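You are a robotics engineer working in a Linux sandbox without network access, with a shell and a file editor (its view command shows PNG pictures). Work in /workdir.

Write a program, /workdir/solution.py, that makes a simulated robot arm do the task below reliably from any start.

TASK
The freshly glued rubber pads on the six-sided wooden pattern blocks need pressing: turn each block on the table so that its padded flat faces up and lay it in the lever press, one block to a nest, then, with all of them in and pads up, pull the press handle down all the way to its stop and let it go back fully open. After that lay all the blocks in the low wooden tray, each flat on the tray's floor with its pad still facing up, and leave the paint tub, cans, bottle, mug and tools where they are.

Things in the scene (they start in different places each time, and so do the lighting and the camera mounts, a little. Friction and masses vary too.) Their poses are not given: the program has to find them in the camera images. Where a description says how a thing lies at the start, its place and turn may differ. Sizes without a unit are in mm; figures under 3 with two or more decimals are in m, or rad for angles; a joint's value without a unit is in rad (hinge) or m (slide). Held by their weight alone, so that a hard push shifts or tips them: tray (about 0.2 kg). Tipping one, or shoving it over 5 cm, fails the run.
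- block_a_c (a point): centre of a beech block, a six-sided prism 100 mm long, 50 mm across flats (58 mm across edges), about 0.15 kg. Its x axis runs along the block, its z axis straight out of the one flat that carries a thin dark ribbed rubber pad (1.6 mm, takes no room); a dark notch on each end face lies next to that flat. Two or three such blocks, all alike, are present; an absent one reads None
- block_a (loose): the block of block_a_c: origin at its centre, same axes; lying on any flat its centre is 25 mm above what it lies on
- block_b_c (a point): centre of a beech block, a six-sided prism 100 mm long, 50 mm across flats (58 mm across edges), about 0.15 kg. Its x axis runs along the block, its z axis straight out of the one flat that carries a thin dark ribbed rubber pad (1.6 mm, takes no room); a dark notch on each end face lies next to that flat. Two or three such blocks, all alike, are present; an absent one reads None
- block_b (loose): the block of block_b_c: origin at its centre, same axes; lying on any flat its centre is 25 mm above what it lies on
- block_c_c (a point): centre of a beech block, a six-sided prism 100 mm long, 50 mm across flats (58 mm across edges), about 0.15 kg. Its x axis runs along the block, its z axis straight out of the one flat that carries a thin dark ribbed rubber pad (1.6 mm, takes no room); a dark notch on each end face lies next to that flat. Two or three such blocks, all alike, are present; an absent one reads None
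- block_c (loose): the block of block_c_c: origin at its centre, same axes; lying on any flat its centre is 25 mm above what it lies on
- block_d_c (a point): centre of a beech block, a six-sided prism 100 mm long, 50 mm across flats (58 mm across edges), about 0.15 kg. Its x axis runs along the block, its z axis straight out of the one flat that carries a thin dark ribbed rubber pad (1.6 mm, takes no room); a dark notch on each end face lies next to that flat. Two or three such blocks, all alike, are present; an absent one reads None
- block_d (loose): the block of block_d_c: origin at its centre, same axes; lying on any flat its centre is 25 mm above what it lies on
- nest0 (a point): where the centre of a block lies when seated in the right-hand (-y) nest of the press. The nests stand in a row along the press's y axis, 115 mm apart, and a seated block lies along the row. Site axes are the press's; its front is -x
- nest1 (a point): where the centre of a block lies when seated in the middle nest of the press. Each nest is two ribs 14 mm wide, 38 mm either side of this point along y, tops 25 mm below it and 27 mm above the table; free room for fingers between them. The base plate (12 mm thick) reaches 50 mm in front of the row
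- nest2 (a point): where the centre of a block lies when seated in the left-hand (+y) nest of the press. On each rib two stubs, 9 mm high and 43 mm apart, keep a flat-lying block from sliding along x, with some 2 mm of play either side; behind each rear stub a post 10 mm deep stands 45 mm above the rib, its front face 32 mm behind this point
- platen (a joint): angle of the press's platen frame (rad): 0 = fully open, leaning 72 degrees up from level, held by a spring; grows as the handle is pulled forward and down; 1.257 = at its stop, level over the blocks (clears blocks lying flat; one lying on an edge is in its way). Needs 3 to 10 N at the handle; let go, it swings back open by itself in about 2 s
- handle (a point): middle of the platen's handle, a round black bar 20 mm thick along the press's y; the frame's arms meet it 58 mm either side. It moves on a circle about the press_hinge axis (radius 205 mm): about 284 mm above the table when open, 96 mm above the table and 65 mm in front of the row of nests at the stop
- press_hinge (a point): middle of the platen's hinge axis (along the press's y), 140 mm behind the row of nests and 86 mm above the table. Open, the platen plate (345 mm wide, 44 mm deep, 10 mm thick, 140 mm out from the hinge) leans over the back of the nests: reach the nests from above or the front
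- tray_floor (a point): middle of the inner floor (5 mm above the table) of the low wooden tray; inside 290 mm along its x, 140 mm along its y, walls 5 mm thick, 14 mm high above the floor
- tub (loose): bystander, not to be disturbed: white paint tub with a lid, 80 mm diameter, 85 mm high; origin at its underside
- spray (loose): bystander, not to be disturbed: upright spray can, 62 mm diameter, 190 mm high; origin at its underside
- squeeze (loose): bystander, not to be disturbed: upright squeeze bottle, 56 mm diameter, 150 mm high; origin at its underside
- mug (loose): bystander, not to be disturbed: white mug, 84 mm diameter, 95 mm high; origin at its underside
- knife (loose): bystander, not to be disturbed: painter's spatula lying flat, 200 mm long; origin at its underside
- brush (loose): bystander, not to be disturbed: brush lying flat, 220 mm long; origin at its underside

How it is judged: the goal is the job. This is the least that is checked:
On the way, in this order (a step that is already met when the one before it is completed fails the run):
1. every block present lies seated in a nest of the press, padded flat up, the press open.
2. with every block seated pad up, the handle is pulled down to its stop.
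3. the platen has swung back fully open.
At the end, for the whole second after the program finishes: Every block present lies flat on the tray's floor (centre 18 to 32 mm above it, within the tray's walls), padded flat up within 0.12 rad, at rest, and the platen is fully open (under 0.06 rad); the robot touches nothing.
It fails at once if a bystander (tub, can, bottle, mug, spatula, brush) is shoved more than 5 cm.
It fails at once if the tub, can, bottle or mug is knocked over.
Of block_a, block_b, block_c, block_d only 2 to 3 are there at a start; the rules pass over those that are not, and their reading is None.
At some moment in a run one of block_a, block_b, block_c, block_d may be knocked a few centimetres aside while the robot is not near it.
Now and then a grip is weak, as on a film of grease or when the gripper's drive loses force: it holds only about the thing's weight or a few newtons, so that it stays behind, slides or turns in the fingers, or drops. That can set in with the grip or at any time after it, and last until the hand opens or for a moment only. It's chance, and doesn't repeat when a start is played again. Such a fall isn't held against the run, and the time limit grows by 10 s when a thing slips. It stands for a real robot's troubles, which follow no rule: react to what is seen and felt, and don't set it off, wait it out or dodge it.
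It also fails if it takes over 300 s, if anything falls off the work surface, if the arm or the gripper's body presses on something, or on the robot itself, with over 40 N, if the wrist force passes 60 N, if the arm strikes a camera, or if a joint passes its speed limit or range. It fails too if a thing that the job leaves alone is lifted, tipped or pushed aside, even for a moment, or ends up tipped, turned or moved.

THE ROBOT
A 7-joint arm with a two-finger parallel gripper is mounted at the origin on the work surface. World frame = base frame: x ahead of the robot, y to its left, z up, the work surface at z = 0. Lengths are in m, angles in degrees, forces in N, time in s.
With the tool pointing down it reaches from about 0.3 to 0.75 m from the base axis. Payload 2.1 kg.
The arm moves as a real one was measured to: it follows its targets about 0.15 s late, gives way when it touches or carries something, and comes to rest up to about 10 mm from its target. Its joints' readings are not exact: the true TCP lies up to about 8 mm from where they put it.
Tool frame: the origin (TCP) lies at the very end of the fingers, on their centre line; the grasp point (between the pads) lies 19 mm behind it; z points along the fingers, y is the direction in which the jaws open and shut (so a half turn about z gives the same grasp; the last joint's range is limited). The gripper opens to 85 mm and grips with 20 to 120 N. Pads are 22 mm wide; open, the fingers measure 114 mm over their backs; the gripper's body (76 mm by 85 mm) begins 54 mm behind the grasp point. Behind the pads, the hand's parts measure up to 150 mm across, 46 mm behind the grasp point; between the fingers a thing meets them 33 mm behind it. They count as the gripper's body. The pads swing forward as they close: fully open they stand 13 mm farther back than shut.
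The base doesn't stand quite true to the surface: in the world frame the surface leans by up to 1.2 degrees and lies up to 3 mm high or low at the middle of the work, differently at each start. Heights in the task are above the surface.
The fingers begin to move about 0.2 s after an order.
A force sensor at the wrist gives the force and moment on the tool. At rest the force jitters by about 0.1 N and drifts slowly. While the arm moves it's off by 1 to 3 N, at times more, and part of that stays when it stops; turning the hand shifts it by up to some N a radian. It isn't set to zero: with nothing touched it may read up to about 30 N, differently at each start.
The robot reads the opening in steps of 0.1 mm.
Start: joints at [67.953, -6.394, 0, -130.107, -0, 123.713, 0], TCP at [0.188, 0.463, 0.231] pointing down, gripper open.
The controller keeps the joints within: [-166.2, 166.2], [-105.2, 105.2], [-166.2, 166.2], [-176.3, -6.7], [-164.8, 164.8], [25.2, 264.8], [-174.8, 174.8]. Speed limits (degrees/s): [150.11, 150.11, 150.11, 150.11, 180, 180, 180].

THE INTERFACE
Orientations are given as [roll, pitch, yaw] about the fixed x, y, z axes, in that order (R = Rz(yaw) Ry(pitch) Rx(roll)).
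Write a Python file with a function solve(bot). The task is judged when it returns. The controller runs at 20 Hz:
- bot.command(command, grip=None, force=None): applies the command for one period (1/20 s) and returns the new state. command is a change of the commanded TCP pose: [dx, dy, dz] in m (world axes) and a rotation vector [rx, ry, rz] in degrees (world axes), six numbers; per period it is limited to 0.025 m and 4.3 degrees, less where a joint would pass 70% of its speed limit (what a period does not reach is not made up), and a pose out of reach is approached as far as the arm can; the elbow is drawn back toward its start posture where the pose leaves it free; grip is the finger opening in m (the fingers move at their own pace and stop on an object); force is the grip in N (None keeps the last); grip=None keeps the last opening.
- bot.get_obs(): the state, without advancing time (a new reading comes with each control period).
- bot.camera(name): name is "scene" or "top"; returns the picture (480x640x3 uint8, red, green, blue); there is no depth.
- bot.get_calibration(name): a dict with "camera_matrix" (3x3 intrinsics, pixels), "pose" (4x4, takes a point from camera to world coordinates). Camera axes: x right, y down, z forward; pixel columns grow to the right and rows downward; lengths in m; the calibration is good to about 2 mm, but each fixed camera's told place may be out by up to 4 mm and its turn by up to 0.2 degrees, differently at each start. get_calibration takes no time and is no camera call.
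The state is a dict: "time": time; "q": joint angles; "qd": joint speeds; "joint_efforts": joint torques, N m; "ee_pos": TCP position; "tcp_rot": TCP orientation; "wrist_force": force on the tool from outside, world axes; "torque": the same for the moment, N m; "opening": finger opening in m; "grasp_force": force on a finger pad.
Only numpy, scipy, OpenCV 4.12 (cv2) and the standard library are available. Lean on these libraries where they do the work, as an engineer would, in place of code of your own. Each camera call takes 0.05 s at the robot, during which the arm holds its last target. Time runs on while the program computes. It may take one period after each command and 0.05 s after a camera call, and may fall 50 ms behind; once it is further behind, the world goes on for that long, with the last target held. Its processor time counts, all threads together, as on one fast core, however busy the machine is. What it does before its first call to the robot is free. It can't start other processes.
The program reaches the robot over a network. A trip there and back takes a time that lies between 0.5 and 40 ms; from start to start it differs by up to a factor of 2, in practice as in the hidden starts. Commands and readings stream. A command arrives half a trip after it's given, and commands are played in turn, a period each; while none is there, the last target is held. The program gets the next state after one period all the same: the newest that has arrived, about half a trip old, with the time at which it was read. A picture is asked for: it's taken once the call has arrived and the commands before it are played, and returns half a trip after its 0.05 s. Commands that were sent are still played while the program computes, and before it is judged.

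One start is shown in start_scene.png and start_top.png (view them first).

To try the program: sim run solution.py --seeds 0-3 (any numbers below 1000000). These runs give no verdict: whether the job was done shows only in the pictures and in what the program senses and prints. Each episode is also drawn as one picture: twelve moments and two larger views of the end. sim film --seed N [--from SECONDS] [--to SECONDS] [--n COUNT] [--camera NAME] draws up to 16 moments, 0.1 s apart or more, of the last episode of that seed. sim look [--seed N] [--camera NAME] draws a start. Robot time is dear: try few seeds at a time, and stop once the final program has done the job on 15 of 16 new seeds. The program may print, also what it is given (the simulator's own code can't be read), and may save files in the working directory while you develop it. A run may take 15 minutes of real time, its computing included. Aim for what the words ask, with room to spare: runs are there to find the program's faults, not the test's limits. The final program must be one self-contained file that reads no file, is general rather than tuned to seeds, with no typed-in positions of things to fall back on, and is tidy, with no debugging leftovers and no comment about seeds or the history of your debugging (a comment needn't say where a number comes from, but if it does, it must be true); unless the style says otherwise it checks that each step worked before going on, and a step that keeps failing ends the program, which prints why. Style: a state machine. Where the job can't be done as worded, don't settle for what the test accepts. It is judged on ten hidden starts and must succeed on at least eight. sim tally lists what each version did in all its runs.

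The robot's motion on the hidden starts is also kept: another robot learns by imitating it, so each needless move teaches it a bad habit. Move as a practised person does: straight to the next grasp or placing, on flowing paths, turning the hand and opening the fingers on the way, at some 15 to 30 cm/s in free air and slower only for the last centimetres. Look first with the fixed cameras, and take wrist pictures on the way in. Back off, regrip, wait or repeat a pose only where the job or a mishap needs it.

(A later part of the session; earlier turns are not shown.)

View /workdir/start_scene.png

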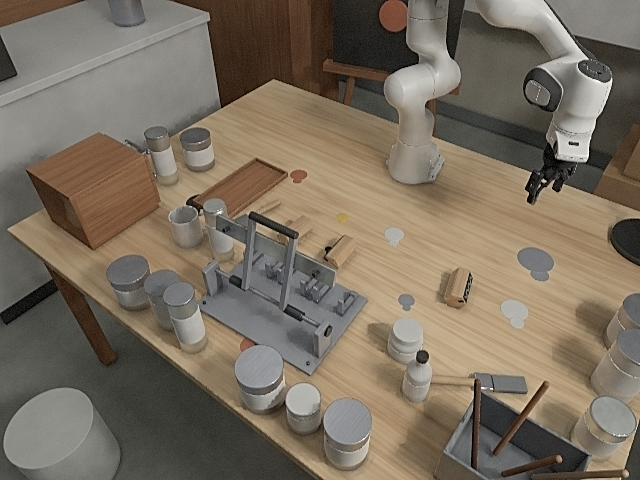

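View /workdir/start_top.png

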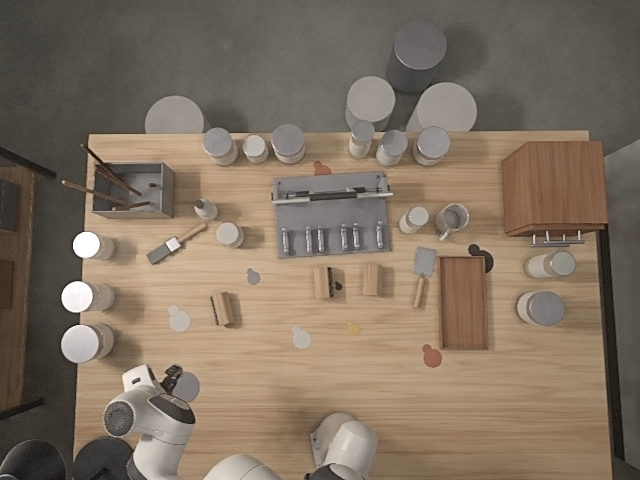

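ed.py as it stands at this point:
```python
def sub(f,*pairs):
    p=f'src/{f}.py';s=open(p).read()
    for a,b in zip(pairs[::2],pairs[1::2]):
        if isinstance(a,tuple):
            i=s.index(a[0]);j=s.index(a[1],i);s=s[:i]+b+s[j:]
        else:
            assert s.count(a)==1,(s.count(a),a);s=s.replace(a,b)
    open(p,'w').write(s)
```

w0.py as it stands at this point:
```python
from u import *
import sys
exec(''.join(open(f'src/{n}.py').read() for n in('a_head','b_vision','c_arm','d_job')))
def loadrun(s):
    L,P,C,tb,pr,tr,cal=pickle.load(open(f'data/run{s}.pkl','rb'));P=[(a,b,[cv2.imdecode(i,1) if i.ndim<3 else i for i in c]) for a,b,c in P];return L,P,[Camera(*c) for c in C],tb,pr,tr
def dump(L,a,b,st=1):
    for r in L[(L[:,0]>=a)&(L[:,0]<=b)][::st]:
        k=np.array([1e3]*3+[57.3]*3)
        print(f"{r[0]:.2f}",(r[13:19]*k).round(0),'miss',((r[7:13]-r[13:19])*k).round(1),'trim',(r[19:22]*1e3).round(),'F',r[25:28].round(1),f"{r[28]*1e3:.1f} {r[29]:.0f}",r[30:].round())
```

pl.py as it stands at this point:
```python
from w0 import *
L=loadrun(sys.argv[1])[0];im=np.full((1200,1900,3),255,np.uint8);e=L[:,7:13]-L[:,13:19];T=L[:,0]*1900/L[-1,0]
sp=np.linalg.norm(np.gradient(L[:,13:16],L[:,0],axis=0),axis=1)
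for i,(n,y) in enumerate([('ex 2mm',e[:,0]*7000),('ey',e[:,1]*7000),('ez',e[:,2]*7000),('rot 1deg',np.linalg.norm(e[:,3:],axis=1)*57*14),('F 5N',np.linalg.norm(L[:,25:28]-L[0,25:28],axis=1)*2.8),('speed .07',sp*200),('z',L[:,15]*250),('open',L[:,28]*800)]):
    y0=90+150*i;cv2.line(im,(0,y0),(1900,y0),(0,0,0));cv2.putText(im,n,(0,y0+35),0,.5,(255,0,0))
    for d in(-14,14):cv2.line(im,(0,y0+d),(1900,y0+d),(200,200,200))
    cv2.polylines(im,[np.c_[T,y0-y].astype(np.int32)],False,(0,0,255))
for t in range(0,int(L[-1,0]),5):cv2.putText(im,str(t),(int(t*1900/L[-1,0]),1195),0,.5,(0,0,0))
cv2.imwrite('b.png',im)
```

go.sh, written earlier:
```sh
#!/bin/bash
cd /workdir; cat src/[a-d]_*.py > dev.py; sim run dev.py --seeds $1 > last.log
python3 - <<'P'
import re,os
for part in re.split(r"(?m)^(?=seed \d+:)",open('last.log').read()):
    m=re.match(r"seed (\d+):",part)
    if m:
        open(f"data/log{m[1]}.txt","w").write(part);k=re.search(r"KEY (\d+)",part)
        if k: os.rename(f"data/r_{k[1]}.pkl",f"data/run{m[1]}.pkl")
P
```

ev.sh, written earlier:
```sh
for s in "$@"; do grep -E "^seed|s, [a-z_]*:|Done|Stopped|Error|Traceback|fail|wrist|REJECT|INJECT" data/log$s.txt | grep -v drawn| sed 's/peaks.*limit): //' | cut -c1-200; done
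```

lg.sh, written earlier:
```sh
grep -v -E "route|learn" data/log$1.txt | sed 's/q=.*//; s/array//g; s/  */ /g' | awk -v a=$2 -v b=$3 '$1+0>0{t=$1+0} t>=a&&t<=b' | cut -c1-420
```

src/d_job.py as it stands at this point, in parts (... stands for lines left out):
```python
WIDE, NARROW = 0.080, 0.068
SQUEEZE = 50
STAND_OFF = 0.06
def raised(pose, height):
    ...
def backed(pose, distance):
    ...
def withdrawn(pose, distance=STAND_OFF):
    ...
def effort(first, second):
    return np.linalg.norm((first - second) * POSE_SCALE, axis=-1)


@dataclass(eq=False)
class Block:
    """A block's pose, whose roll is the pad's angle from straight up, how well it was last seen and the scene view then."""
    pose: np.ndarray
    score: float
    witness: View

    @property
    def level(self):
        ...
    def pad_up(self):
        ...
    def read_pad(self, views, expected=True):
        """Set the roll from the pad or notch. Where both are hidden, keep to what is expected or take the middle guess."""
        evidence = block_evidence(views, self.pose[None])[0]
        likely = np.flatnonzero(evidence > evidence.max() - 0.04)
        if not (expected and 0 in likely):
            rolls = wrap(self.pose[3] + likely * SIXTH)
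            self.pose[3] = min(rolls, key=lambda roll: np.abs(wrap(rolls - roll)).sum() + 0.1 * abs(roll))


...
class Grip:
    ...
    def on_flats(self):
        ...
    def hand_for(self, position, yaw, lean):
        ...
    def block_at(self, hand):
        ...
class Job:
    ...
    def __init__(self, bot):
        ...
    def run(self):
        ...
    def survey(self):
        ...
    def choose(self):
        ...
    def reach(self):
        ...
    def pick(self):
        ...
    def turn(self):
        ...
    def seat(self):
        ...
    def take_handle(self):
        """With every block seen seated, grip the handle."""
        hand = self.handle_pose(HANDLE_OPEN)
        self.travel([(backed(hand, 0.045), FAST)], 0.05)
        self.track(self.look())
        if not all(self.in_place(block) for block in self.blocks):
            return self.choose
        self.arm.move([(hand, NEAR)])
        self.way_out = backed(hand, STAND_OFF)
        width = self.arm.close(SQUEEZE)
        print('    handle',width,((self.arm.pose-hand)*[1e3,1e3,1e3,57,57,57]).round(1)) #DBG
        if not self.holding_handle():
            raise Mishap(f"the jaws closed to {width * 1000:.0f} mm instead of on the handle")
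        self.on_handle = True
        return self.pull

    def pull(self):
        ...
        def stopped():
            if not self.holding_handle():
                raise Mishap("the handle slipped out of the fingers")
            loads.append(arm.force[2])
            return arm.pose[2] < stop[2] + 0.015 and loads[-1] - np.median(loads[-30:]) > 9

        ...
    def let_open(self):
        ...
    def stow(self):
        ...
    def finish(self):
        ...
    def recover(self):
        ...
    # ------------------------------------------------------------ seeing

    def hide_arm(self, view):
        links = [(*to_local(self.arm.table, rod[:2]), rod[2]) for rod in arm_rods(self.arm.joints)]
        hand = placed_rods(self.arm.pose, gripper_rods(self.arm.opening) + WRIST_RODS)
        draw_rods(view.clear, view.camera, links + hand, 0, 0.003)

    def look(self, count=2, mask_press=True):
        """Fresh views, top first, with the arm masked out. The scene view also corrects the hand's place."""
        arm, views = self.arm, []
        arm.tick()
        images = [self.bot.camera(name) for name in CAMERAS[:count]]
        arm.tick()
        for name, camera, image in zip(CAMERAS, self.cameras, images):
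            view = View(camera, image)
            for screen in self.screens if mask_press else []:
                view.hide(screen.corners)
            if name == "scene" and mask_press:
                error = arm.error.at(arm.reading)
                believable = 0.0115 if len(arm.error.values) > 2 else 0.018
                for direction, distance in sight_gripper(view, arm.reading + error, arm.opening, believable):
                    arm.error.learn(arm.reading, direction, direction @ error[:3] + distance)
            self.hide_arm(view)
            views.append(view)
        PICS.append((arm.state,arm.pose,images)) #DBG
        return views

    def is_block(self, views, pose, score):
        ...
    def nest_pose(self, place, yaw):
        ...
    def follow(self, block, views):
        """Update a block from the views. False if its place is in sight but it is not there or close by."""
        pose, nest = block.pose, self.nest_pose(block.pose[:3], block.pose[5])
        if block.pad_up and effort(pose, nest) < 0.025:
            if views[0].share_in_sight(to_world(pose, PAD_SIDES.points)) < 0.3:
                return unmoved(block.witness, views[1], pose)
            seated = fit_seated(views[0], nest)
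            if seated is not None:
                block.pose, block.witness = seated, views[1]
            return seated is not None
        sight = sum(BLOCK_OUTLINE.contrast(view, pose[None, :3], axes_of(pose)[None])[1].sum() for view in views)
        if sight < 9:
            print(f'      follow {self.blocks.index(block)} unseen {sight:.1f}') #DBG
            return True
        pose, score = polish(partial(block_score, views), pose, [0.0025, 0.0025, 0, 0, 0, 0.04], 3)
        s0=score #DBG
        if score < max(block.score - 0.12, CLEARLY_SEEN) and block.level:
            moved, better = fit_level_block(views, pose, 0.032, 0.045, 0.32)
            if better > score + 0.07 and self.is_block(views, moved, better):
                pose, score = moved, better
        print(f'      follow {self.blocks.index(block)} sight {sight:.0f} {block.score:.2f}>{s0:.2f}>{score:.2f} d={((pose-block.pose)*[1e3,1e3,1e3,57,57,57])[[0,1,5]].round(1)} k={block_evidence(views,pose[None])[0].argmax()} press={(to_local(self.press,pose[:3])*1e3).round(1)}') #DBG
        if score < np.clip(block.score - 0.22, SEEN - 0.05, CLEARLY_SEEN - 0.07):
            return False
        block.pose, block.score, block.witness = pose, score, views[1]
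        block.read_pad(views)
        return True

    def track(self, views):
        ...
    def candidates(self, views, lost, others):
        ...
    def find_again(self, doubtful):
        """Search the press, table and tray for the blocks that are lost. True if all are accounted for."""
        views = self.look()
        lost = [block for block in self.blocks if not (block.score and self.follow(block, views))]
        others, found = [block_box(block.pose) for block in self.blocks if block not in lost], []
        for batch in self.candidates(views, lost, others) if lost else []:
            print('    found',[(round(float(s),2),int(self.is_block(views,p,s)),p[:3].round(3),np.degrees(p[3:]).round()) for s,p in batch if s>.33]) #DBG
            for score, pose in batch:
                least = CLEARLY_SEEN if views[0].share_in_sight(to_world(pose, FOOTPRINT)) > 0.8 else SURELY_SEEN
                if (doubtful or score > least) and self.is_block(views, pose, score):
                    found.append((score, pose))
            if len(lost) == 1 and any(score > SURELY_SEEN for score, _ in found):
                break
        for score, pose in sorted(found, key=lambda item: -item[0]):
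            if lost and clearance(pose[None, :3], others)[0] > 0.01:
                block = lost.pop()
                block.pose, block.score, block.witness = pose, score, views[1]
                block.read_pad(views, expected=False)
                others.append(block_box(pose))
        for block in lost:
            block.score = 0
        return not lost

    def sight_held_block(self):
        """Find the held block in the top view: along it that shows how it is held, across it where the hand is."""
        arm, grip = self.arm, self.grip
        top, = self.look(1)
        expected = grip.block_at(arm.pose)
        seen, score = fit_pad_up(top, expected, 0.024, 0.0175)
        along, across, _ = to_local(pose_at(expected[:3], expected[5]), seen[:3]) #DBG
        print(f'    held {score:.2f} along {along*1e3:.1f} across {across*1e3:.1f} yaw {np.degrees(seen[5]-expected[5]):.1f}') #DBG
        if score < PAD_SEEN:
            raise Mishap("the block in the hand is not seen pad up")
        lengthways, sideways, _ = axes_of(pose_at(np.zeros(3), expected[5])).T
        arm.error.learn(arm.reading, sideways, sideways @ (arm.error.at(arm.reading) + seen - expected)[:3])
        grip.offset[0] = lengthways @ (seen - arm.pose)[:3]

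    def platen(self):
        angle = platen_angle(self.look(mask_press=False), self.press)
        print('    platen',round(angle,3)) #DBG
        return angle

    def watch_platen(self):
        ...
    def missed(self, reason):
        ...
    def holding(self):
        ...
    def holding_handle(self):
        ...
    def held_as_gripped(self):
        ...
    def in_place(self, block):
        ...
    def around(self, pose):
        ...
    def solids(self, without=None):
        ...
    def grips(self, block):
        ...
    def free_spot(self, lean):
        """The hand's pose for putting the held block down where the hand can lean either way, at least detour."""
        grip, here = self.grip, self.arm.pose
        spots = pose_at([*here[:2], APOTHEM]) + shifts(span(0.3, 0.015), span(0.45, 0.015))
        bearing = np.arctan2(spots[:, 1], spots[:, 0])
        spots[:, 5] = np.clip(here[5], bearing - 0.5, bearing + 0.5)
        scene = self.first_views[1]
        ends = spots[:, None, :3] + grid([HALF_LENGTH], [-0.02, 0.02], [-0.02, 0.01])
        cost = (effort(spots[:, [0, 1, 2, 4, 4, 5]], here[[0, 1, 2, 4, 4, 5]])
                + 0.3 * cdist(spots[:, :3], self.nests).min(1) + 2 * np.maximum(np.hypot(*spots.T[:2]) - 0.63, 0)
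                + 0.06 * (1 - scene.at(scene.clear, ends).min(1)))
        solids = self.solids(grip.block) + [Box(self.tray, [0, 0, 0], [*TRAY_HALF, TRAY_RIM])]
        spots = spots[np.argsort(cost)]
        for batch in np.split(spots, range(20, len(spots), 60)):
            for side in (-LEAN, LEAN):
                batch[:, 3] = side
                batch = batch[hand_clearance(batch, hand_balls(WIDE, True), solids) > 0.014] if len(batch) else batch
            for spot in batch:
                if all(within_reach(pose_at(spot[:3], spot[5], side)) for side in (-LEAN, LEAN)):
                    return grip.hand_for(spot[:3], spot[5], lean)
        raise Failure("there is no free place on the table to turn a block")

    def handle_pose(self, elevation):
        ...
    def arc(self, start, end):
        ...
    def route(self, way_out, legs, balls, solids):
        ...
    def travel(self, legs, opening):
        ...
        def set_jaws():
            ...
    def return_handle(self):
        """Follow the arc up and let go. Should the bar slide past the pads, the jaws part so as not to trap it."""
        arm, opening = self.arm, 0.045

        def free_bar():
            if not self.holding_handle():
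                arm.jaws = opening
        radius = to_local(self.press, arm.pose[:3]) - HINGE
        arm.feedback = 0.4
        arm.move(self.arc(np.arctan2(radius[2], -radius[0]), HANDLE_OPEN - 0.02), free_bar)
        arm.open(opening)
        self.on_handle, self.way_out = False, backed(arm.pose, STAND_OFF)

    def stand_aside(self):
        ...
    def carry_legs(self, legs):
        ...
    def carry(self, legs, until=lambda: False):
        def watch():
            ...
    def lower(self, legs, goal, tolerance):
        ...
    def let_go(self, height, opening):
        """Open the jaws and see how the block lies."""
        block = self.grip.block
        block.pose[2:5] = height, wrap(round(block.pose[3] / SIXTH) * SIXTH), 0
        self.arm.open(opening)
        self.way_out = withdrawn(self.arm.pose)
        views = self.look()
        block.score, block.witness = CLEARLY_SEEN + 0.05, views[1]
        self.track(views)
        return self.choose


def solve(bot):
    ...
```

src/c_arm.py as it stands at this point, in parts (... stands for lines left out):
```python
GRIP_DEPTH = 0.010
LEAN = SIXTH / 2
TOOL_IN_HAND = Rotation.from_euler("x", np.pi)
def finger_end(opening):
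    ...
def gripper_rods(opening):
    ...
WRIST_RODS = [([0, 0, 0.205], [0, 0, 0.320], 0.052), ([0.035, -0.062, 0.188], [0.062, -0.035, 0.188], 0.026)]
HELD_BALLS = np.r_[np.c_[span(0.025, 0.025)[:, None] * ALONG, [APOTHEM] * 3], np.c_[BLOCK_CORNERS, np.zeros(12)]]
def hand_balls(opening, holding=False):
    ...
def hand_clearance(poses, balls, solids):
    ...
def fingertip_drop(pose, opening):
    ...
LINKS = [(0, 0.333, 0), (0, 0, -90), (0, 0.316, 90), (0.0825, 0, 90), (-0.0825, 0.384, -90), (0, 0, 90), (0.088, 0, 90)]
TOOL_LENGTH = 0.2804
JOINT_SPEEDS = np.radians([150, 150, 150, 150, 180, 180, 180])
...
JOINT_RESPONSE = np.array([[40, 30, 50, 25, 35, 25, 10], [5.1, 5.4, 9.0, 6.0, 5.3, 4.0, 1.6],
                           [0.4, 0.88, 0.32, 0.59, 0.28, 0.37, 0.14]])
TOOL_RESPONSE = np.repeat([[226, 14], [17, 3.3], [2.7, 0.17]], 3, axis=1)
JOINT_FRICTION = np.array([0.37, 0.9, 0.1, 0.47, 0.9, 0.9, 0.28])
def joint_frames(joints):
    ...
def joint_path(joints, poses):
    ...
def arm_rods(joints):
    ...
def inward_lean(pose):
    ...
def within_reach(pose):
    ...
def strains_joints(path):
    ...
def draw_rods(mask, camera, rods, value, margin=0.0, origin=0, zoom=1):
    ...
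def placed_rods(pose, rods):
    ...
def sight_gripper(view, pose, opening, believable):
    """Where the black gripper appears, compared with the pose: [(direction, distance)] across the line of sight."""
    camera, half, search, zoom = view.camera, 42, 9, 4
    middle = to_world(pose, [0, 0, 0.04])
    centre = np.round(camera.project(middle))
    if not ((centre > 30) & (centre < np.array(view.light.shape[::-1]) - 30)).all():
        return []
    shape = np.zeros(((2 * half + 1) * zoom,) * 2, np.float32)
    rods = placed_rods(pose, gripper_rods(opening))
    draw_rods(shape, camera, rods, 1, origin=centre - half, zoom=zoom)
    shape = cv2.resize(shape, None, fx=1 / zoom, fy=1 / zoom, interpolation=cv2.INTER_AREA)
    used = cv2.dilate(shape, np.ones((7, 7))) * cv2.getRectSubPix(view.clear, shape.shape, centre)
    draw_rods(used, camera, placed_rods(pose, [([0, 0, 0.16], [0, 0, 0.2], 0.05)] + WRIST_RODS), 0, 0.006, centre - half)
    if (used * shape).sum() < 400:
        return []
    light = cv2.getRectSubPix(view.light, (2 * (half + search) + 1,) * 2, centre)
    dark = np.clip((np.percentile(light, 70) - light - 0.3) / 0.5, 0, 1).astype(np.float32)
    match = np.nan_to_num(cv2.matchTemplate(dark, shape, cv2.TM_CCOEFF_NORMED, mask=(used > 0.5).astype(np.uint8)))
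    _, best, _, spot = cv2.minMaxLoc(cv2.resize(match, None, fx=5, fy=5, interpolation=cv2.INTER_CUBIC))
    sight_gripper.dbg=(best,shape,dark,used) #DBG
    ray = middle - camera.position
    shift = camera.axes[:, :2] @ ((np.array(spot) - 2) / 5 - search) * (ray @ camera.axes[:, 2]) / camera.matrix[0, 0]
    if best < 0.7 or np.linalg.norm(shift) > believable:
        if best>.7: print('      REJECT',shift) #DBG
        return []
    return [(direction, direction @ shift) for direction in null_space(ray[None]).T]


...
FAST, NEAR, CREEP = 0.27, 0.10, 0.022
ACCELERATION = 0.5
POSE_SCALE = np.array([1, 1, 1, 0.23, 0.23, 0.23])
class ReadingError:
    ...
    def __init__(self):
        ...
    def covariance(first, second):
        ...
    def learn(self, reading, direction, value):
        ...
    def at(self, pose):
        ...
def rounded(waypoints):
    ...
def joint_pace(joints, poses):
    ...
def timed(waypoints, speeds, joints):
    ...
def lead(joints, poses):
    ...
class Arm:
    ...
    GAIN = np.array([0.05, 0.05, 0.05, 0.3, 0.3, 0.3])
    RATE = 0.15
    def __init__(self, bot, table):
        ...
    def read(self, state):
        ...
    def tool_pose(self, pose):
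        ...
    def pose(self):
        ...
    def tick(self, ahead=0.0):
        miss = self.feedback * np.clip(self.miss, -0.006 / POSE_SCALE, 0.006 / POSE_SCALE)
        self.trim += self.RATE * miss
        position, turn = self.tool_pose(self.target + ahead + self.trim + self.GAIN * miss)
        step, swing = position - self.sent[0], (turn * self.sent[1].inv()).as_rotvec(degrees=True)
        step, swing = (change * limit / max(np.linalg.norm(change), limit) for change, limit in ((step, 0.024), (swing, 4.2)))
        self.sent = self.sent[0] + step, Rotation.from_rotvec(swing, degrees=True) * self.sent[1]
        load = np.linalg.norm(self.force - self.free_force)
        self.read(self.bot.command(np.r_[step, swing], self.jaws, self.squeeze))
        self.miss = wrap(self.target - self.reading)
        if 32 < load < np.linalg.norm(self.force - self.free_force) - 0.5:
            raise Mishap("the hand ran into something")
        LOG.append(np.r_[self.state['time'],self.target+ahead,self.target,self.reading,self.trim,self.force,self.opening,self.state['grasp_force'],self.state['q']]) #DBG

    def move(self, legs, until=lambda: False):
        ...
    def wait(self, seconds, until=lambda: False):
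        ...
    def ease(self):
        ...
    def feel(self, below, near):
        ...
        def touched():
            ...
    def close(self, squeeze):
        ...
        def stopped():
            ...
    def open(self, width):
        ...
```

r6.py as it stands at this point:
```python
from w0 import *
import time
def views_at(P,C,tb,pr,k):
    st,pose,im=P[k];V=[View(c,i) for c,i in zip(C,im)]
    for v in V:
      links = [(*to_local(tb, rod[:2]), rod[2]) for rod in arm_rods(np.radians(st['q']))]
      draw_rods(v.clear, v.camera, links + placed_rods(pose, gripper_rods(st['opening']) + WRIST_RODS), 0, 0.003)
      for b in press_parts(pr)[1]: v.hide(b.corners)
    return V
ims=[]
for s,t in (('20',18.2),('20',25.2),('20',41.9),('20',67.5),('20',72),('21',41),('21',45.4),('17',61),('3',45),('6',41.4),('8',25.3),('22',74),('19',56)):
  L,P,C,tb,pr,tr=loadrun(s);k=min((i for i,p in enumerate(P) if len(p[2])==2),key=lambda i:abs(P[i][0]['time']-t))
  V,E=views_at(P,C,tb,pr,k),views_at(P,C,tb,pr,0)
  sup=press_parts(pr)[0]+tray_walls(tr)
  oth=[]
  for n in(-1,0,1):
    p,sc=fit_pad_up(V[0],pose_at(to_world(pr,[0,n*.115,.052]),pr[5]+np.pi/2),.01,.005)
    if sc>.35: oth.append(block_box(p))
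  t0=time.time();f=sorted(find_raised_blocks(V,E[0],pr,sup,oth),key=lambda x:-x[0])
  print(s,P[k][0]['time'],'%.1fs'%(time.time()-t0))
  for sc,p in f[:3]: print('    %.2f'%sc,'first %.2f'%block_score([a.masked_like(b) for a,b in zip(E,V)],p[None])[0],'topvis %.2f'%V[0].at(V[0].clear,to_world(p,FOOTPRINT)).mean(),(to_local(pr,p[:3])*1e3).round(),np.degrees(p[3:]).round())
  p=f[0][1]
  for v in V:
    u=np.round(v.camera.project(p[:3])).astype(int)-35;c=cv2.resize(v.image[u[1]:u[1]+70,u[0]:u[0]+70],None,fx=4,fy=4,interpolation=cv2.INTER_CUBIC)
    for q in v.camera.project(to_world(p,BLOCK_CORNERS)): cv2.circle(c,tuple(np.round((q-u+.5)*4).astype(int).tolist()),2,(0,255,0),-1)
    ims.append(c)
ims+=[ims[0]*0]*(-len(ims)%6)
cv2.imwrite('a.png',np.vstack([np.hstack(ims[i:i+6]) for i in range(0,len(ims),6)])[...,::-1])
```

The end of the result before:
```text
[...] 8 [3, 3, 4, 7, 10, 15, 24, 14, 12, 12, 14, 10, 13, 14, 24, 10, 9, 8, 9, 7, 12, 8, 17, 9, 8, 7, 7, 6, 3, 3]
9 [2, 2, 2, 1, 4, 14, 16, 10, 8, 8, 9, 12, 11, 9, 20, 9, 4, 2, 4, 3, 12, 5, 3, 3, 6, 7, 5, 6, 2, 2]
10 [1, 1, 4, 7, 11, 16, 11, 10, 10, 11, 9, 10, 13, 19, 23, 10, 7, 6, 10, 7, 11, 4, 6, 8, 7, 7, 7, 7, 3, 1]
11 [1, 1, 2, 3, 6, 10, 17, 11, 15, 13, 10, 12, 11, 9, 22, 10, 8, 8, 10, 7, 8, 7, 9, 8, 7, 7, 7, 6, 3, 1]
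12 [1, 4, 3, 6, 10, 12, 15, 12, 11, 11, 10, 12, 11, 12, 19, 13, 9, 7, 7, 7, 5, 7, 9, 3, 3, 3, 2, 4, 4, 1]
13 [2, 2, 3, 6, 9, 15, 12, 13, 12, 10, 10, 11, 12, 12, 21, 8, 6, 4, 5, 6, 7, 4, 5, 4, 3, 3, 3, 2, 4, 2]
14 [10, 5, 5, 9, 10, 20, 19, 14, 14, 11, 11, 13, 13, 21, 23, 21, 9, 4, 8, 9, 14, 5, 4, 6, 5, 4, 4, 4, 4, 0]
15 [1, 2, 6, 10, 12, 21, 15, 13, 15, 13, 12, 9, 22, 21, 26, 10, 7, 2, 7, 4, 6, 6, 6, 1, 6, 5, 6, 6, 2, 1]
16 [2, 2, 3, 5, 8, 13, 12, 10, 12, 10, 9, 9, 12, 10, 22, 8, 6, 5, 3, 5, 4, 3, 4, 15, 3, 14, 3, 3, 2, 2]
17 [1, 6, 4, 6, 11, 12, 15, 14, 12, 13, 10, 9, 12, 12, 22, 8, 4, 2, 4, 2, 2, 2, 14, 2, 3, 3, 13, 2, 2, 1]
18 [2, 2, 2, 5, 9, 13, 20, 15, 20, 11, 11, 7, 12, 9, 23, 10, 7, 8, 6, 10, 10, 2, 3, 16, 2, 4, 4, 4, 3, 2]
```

```bash
cd /workdir; python3 - <<'E'
from ed import sub
sub('d_job','''    witness: View
''','''    witness: View
    pad_known: bool = False
''',
'''        if not (expected and 0 in likely):
            rolls''','''        as_expected = expected and 0 in likely
        self.pad_known = len(likely) == 1 or (self.pad_known and as_expected)
        if not as_expected:
            rolls''','sight < 9','sight < 8',
'if score < np.clip(block.score - 0.22, SEEN - 0.05, CLEARLY_SEEN - 0.07):','if score < SEEN - 0.04:',
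'''        if score < PAD_SEEN:
            raise''','''        if score < PAD_SEEN:
            grip.block.pad_known = False
            raise''',
('''        scene = self.first_views[1]''','''        solids = self.solids(grip.block) + [Box(self.tray'''),'''        scene = self.first_views[1]
        eye = scene.camera.position - spots[:, :3]
        end_faces = grid([HALF_LENGTH], [-0.03, 0, 0.03], [-0.025, 0.02]) @ axes_of(spots).transpose(0, 2, 1)
        notch_in_sight = (scene.at(scene.clear, spots[:, None, :3] + end_faces).min(1)
                          * (np.abs(np.arctan2(eye[:, 1], eye[:, 0]) - spots[:, 5]) < 1))
        cost = (effort(spots, here * [1, 1, 1, 0, 0, 1]) + 0.3 * cdist(spots[:, :3], self.nests).min(1)
                + 2 * np.maximum(np.hypot(*spots.T[:2]) - 0.63, 0)
                + (0.06 if grip.block.pad_known else 0.35) * (1 - notch_in_sight))
''',
'''        views = self.look()
        block.score, block.witness = CLEARLY_SEEN + 0.05, views[1]
        self.track(views)''','''        views = self.look(sight_hand=False)
        block.score, block.witness = CLEARLY_SEEN, views[1]
        self.track(views)
        if not block.pad_known and abs(block.pose[3]) < np.pi / 2:
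            block.score = 0
            raise Mishap("the pad has not come into sight")''',
'''    def look(self, count=2, mask_press=True):''','''    def look(self, count=2, mask_press=True, sight_hand=True):''','''"scene" and mask_press:''','''"scene" and sight_hand:''','self.look(mask_press=False)','self.look(mask_press=False, sight_hand=False)',
'''Should the bar slide past the pads, the jaws part so as not to trap it."""''','''Should the bar have slid in the fingers, the jaws part so as not to strain it."""''',
'''            if not self.holding_handle():
                arm.jaws = opening''','''            if not self.holding_handle() or (arm.load > 20 and arm.pose[2] > 0.2):
                arm.jaws = opening''')
sub('c_arm','''        load = np.linalg.norm(self.force - self.free_force)
''','''        load = self.load
''','32 < load < np.linalg.norm(self.force - self.free_force) - 0.5','32 < load < self.load - 0.5','''    def tick(''','''    @property
    def load(self):
        return np.linalg.norm(self.force - self.free_force)

    def tick(''','''    shape = np.zeros(((2''','''    if view.share_in_sight(to_world(pose, grid([0], [-opening / 2, opening / 2], [finger_end(opening)]))) < 0.4:
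        return []
    shape = np.zeros(((2''')
E
./go.sh 25-26 inject.py; bash ev.sh 25 26; ./go.sh 29-36; bash ev.sh {29..36}
```

```text
seed 25: ran (82.78 s, 2.38 s of it while the program computed)
  {'wrist_N': 22.14, 'joint_speed': 0.49}
    INJECT 6.8917 [0.462 0.331 0.066]
    7.6 s, seat: the block slipped out of the fingers
    INJECT 15.2417 [0.482 0.296 0.035]
    15.9 s, seat: the block slipped out of the fingers
    INJECT handle 56.3083 [0.521 0.076 0.084]
    Done: 2 blocks pressed and lying pad up in the tray.
seed 26: ran (119.59 s, 5.24 s of it while the program computed)
  {'wrist_N': 22.57, 'joint_speed': 0.53}
    INJECT 8.1833 [0.508 0.065 0.078]
    8.9 s, seat: the block slipped out of the fingers
    INJECT 55.425 [ 0.386 -0.116  0.068]
    56.1 s, seat: the block slipped out of the fingers
          REJECT [-0.00776873 -0.01016271  0.01324233]
    Done: 2 blocks pressed and lying pad up in the tray.
seed 29: ran (85.77 s, 1.42 s of it while the program computed)
  {'wrist_N': 19.99, 'joint_speed': 0.51}
    Done: 3 blocks pressed and lying pad up in the tray.
seed 30: ran (100.56 s, 1.44 s of it while the program computed)
  {'wrist_N': 23.21, 'joint_speed': 0.53}
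    Done: 3 blocks pressed and lying pad up in the tray.
seed 31: ran (72.18 s, 1.32 s of it while the program computed)
  {'wrist_N': 19.89, 'joint_speed': 0.52}
    Done: 2 blocks pressed and lying pad up in the tray.
seed 32: ran (72.79 s, 1.5 s of it while the program computed)
  {'wrist_N': 22.94, 'joint_speed': 0.5}
    Done: 2 blocks pressed and lying pad up in the tray.
seed 33: ran (72.96 s, 1.38 s of it while the program computed)
  {'wrist_N': 19.72, 'joint_speed': 0.49}
    Done: 2 blocks pressed and lying pad up in the tray.
seed 34: ran (85.64 s, 1.8 s of it while the program computed)
  {'wrist_N': 19.26, 'joint_speed': 0.5}
    Done: 3 blocks pressed and lying pad up in the tray.
seed 35: ran (67.77 s, 1.18 s of it while the program computed)
  {'wrist_N': 23.46, 'joint_speed': 0.49}
    Done: 2 blocks pressed and lying pad up in the tray.
seed 36: ran (65.93 s, 1.43 s of it while the program computed)
  {'wrist_N': 21.85, 'joint_speed': 0.5}
    Done: 2 blocks pressed and lying pad up in the tray.
```

```bash
cd /workdir; cat > r7.py <<'E'
from w0 import *
ims=[]
for s in sys.argv[1:]:
  L,P,C,tb,pr,tr=loadrun(s);a,b=P[0][2][0],P[-1][2][0]
  g=[cv2.cvtColor(i,cv2.COLOR_RGB2GRAY).astype(np.float32) for i in(a,b)];h=[np.log(x+20)-cv2.GaussianBlur(np.log(x+20),(0,0),2) for x in g]
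  d=cv2.GaussianBlur(np.abs(h[0]-h[1]),(0,0),.8);o=b.copy();o[d>.09]=o[d>.09]*.5+[127,0,127]
  o=o[140:360,110:560].copy();cv2.putText(o,s,(2,14),0,.5,(0,0,255),2);ims.append(o)
ims+=[ims[0]*0]*(-len(ims)%4)
cv2.imwrite('a.png',np.vstack([np.hstack(ims[i:i+4]) for i in range(0,len(ims),4)])[...,::-1])
E
python3 r7.py {5..18} {27..36}; python3 pl.py 30
```

View /workdir/a.png

View /workdir/b.png

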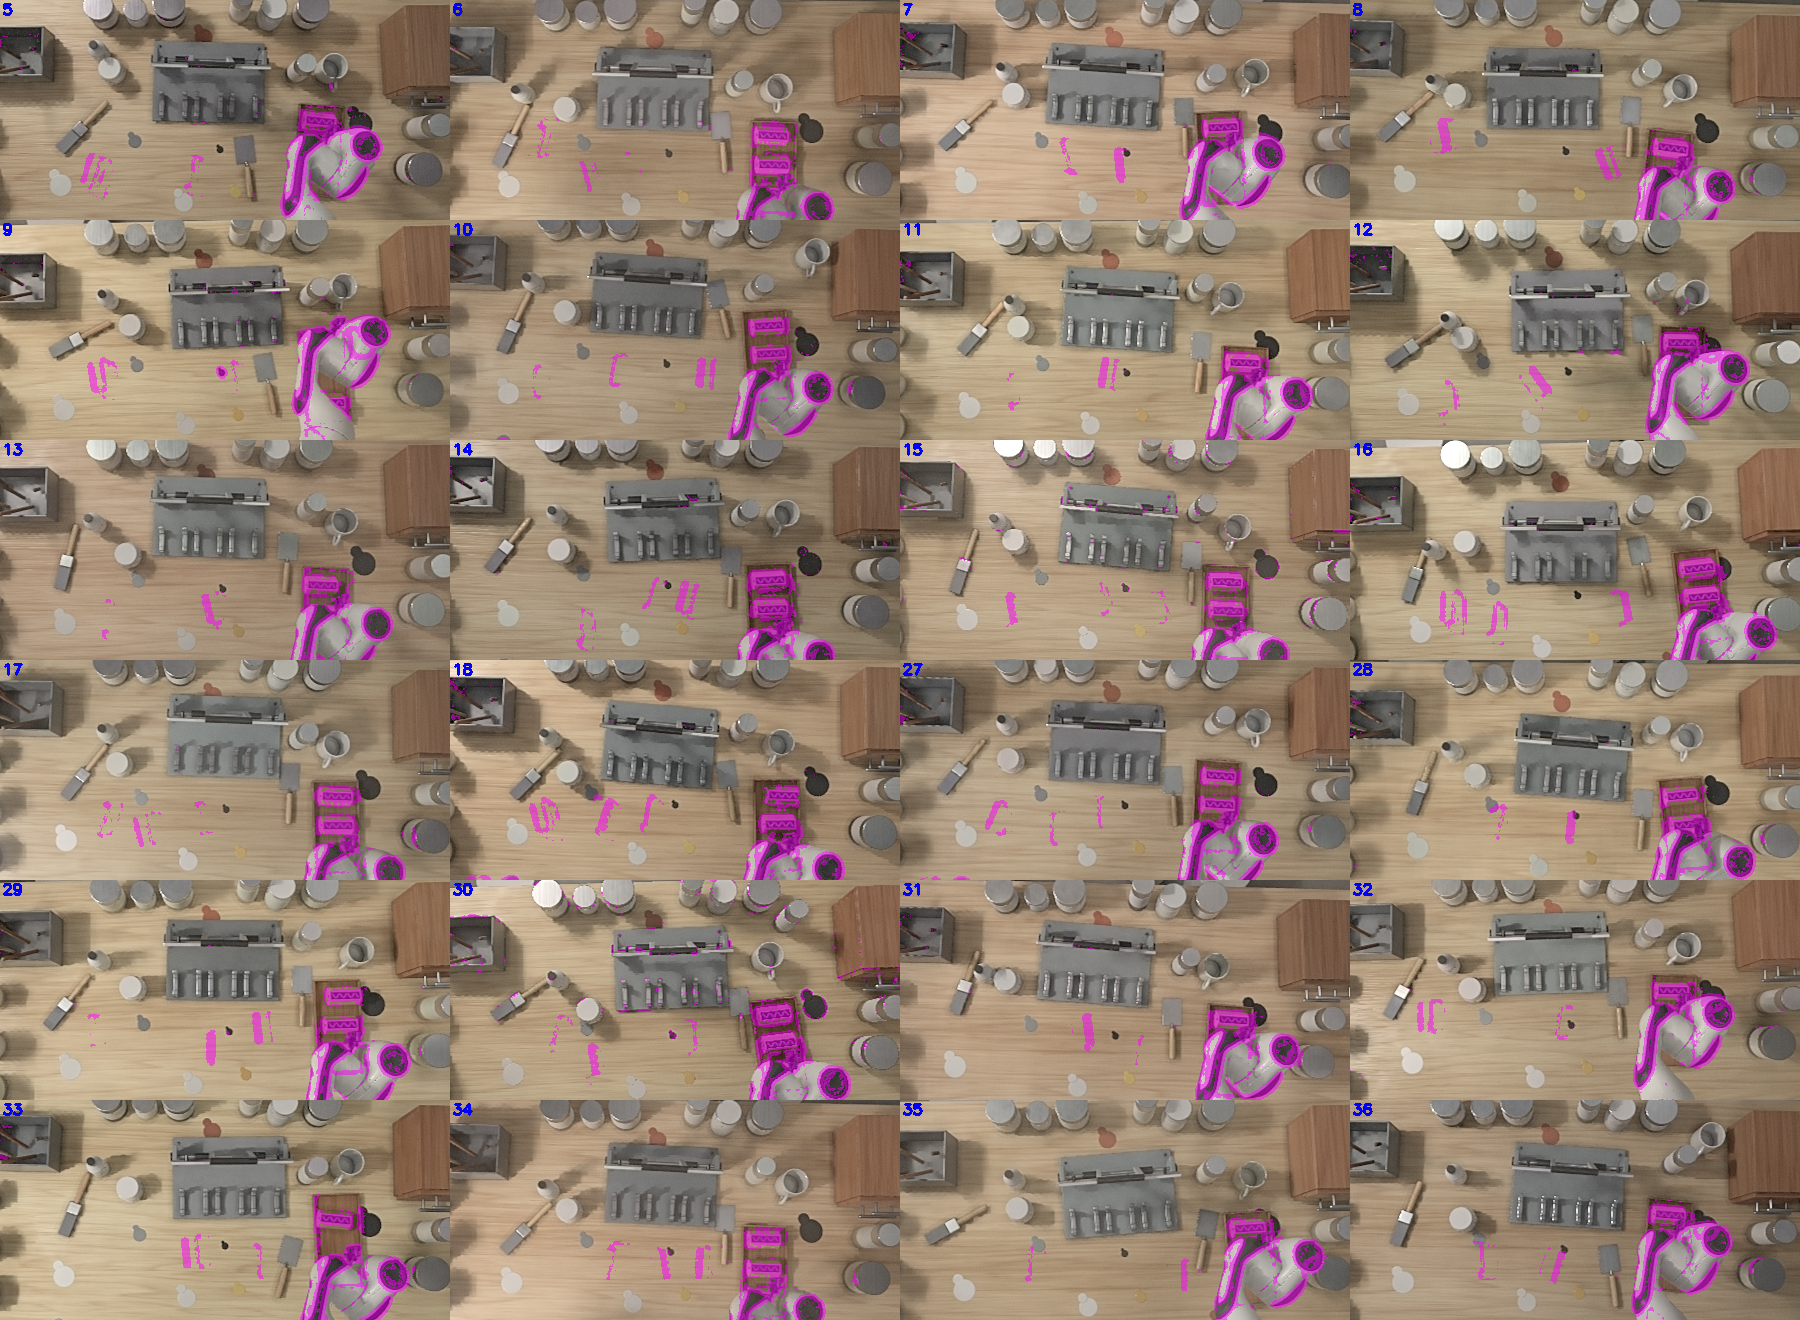

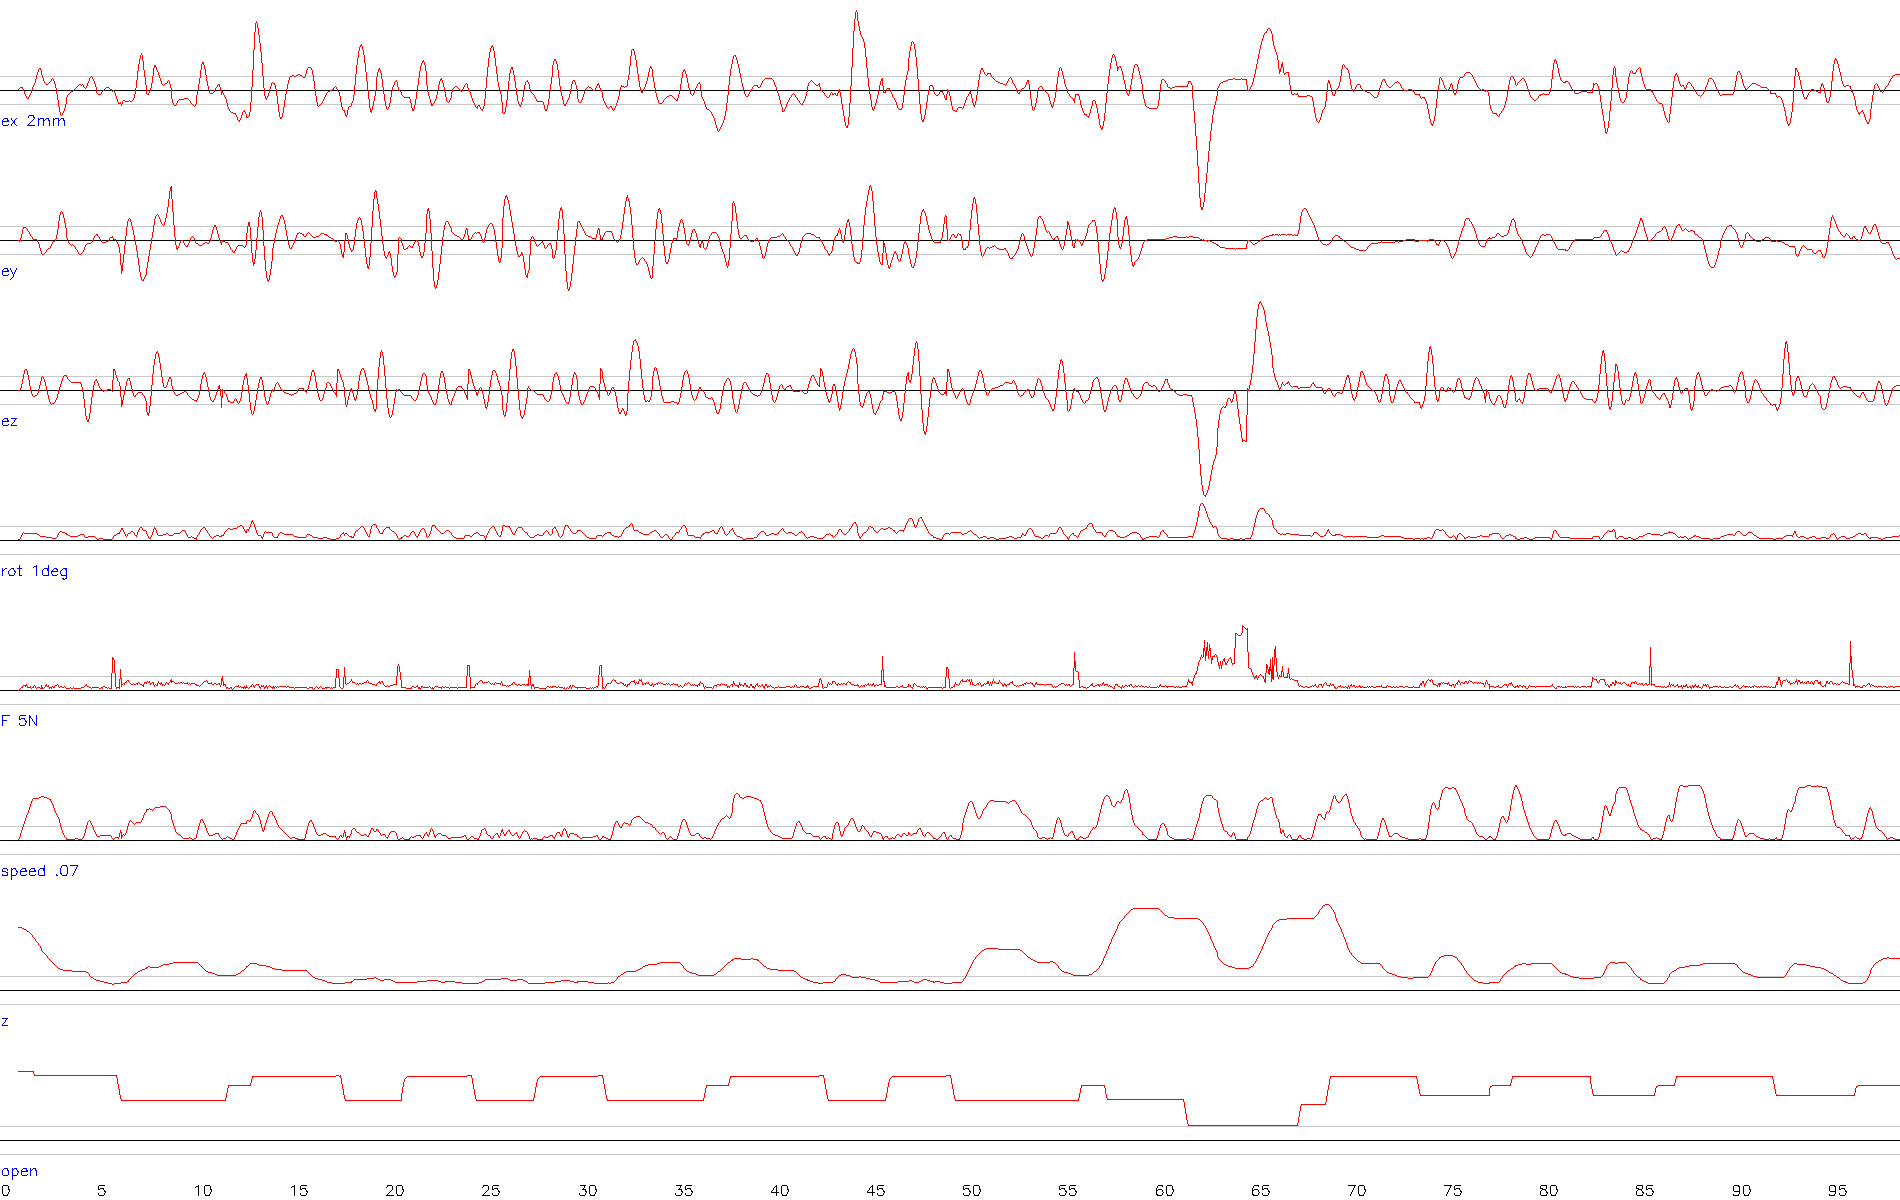

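```bash
cd /workdir; cat > r8.py <<'E'
from w0 import *
exec(open('r6.py').read().split('ims=[]')[0].split('import time')[1])
np.set_printoptions(suppress=True)
outer=TRAY_HALF+.005;O=Outline(rectangle((-outer[0], outer[0]), (-outer[1], outer[1]), TRAY_RIM, (16, 8)))
for s in sys.argv[1:]:
  L,P,C,tb,pr,tr=loadrun(s);A,B=views_at(P,C,tb,pr,0),views_at(P,C,tb,pr,-1);A=[a.masked_like(b) for a,b in zip(A,B)]
  f=[polish(partial(O.score,V),best_of(partial(O.score,V),tr+shifts(span(.01,.002),span(.01,.002),yaw=span(.06,.015)))[0],[.001,.001,0,0,0,.006],4)[0] for V in(A,B)]
  print(s,((f[1]-f[0])[[0,1,5]]*[1e3,1e3,57]).round(1),end=' | ')
E
python3 r8.py {5..18} {27..36}; echo; bash lg.sh 9 41 80 | grep -v seated; bash lg.sh 33 50 80 | grep -E "follow|lowered"; python3 - <<'E'
from w0 import *
np.set_printoptions(linewidth=250,suppress=True)
L,P,C,tb,pr,tr=loadrun('30');dump(L,84.8,86.8,2)
E
```

```text
5 [-0.6 -2.1 -1.8] | 6 [ 0.8 -7.7  1.3] | 7 [ 0.4 -0.3  0.2] | 8 [-0.2 -8.8 -0.3] | 9 [0.1 0.1 5. ] | 10 [1.6 1.  0.4] | 11 [-0.8 -8.4  0.8] | 12 [-0.5 -5.4 -0.8] | 13 [2.7 5.7 2.6] | 14 [-0.2 -8.2  0.4] | 15 [ 3.9  0.6 -0.4] | 16 [ 0.  -0.4 -0.4] | 17 [ 0.6 -4.1  1.4] | 18 [-4.6 -9.4  0.5] | 27 [3.  0.  0.1] | 28 [ 1.8 -9.  -1.5] | 29 [ 0.1  0.  -0.2] | 30 [ 4.7 -8.3 -1.1] | 31 [-0.8 -8.5 -0.2] | 32 [-0.8 -8.2 -0.1] | 33 [-3.9 -6.9  0.3] | 34 [-0.2 -8.2  3.2] | 35 [ 5.9 -6.3  1.2] | 36 [-2.  -9.4 -0.5] | 
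 44.23 pick 
 before close [-0.4 0.1 1.6 -0. -0. 0. ]
 closed 0.055461 52.970287799835205 [ 1.1 -0. 2.9 0.2 -0. -0. ]
 46.68 stow 
 lowered True [ 0.1 0.4 2.4 -0. -0.1 0.4] 0.055461
 follow 1 unseen 0.0
 50.18 choose 
 grip [0.608 0.097 0.042] [ 0. 0. -88.] 0.08 pad 0 cost -0.1
 50.18 reach 
 follow 1 sight 17 0.48>0.38>0.67 d=[-29.3 19.6 -10. ] k=0 press=[ -94. -297.3 30. ]
 53.74 pick 
 before close [ 0.3 -0.1 1.5 -0.1 0.1 -0.2]
 closed 0.055461 52.993494272232056 [ 0.7 0.2 2.3 -0. 0. -0. ]
 56.26 stow 
 lowered True [-0.7 0.1 2.6 0.1 0. 0.1] 0.055461
 follow 0 unseen 7.6
 follow 1 sight 18 0.67>0.66>0.66 d=[0. 0.9 0.8] k=0 press=[ -94. -296.4 30. ]
 60.36 choose 
 grip [ 0.518 -0.315 0.02 ] [ 0. 0. -99.] 0.08 pad 0 cost -0.3
 60.36 reach 
 follow 0 sight 11 0.48>0.85>0.85 d=[-4. 1.5 -4.5] k=0 press=[-249.7 -314.6 30. ]
 follow 1 unseen 0.0
 62.86 pick 
 before close [ 0.4 0.1 1.9 0.1 -0.1 -0.1]
 closed 0.055328 52.99575850367546 [ 1.2 -0.5 2.9 0.2 -0. -0.1]
 65.21 stow 
 lowered True [0.6 0.1 0.1 0.1 0. 0.1] 0.055328
 follow 0 sight 15 0.85>0.77>0.77 d=[1.9 0.9 0.5] k=0 press=[-247.8 -313.7 30. ]
 follow 1 unseen 0.0
 67.57 choose 
 67.57 finish 
 follow 0 sight 15 0.77>0.79>0.79 d=[-0.6 0. 0.8] k=0 press=[-248.4 -313.7 30. ]
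 follow 1 unseen 1.0
 platen -0.011
 Done: 2 blocks pressed and lying pad up in the tray.
 lowered True [0.7 1.3 3.3 0. 0.1 0.3] 0.055328
 follow 0 unseen 1.0
 follow 0 sight 18 0.55>0.40>0.62 d=[-35.8 6.3 -8.2] k=0 press=[ -65. -334. 30.]
 lowered True [-0.2 -0.1 -0.1 -0.1 -0.1 0.4] 0.055461
 follow 0 sight 19 0.62>0.57>0.57 d=[4.9 0. 0. ] k=0 press=[ -60.1 -334.2 30. ]
 follow 1 unseen 7.5
 follow 0 sight 19 0.57>0.67>0.67 d=[4. 0. 1.4] k=0 press=[ -56.1 -334.3 30. ]
 follow 1 sight 15 0.55>0.81>0.81 d=[-4.9 -3.4 0. ] k=0 press=[-215.2 -350. 30. ]
84.82 [ 451. -316.   84.   -0.    0.  -85.] miss [ 2.8 -0.7 -0.  -0.  -0.1  0. ] trim [-1. -6.  3.] F [ 1.7 -7.8  6.3] 55.5 53 [ -29.   16.   -6. -128.    3.  144.   48.]
84.92 [ 445. -326.   73.   -0.    0.  -85.] miss [ 2.4  0.1  1.6  0.  -0.1  0. ] trim [ 0. -6.  3.] F [ 2.4 -7.2  6.1] 55.5 53 [ -31.   17.   -6. -128.    3.  146.   46.]
85.02 [ 440. -332.   63.   -0.   -0.  -84.] miss [2.4 0.7 2.4 0.  0.  0. ] trim [ 1. -6.  4.] F [ 3.2 -7.7  6.3] 55.5 53 [ -31.   18.   -6. -128.    3.  147.   45.]
85.12 [ 437. -337.   55.   -0.   -0.  -84.] miss [2.9 1.6 1.4 0.  0.1 0. ] trim [ 2. -6.  4.] F [ 2.3 -7.   6.7] 55.5 53 [ -32.   19.   -6. -128.    3.  148.   45.]
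85.22 [ 435. -339.   49.   -0.   -0.  -84.] miss [ 3.2  2.6 -0.5  0.   0.2  0. ] trim [ 3. -5.  5.] F [ 2.6 -6.6  6.5] 55.5 53 [ -32.   20.   -6. -128.    3.  149.   44.]
85.32 [ 436. -340.   43.   -0.   -0.  -84.] miss [ 2.7  3.1 -1.8  0.1  0.3  0. ] trim [ 3. -4.  4.] F [ 2.8 -6.8  6.9] 55.5 53 [ -32.   21.   -5. -128.    3.  150.   44.]
85.42 [ 437. -340.   38.   -0.   -0.  -84.] miss [ 1.6  2.7 -1.8  0.1  0.2 -0.1] trim [ 4. -3.  4.] F [ 2.5 -7.   6.3] 55.5 53 [ -32.   22.   -5. -128.    3.  150.   44.]
85.52 [ 438. -339.   34.   -0.   -0.  -84.] miss [ 0.6  1.6 -0.9  0.2  0.2 -0.2] trim [ 5. -3.  3.] F [ 2.7 -6.8  6.7] 55.5 53 [ -32.   22.   -5. -127.    3.  150.   44.]
85.62 [ 438. -338.   30.   -0.   -0.  -84.] miss [ 0.1  0.6  0.3  0.2  0.1 -0.3] trim [ 5. -2.  3.] F [ 2.7 -6.7  6.6] 55.5 53 [ -32.   23.   -5. -127.    3.  151.   44.]
85.72 [ 438. -337.   27.   -0.   -0.  -84.] miss [ 0.1 -0.   1.2  0.2  0.1 -0.4] trim [ 5. -2.  3.] F [ 2.5 -6.7  6.7] 55.5 53 [ -33.   23.   -5. -127.    3.  151.   44.]
85.82 [ 438. -337.   25.   -0.   -0.  -84.] miss [ 0.  -0.   1.4  0.2  0.1 -0.4] trim [ 5. -2.  4.] F [-1.2 -2.8 22.9] 55.5 55 [ -33.   24.   -5. -127.    3.  152.   44.]
85.92 [ 438. -337.   25.   -0.   -0.  -84.] miss [-0.2  0.1 -0.1  0.1  0.1 -0.4] trim [ 5. -2.  4.] F [ 1.3 -5.6 10.2] 55.5 54 [ -33.   24.   -4. -127.    3.  152.   44.]
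86.02 [ 439. -338.   25.   -0.   -0.  -84.] miss [-0.7  0.5 -0.5  0.1  0.1 -0.3] trim [ 5. -2.  4.] F [ 2.7 -6.9  6.7] 55.5 53 [ -33.   24.   -4. -127.    3.  152.   44.]
86.12 [ 440. -338.   26.    0.   -0.  -84.] miss [-1.5  0.9 -1.  -0.   0.2 -0.4] trim [ 4. -2.  4.] F [ 2.6 -7.2  8.6] 67.4 0 [ -33.   24.   -4. -127.    3.  152.   44.]
86.33 [ 440. -339.   26.    0.   -0.  -84.] miss [-1.9  1.3 -1.2 -0.1  0.2 -0.3] trim [ 4. -1.  3.] F [ 2.7 -6.8  8.3] 68.0 0 [ -33.   24.   -4. -127.    3.  152.   44.]
86.42 [ 440. -339.   26.    0.   -0.  -84.] miss [-2.1  1.5 -0.6 -0.2  0.2 -0.3] trim [ 3. -1.  3.] F [ 2.6 -6.9  7.8] 68.0 0 [ -33.   23.   -4. -127.    3.  152.   44.]
86.53 [ 442. -339.   30.    0.   -0.  -84.] miss [-3.2  1.9 -0.6 -0.3  0.3 -0.2] trim [ 3. -1.  3.] F [ 2.7 -6.6  7.8] 68.0 0 [ -33.   23.   -4. -127.    3.  151.   44.]
86.62 [ 443. -339.   37.    0.   -0.  -84.] miss [-4.1  1.5 -1.  -0.4  0.1  0.1] trim [ 2. -0.  3.] F [ 2.  -6.7  7.7] 68.0 0 [ -33.   22.   -4. -127.    3.  150.   44.]
86.72 [ 443. -338.   49.    0.    0.  -85.] miss [-4.6  0.4 -1.8 -0.4 -0.1  0.3] trim [0. 0. 2.] F [ 2.9 -6.8  8.2] 68.0 0 [ -33.   21.   -4. -127.    3.  149.   45.]
```

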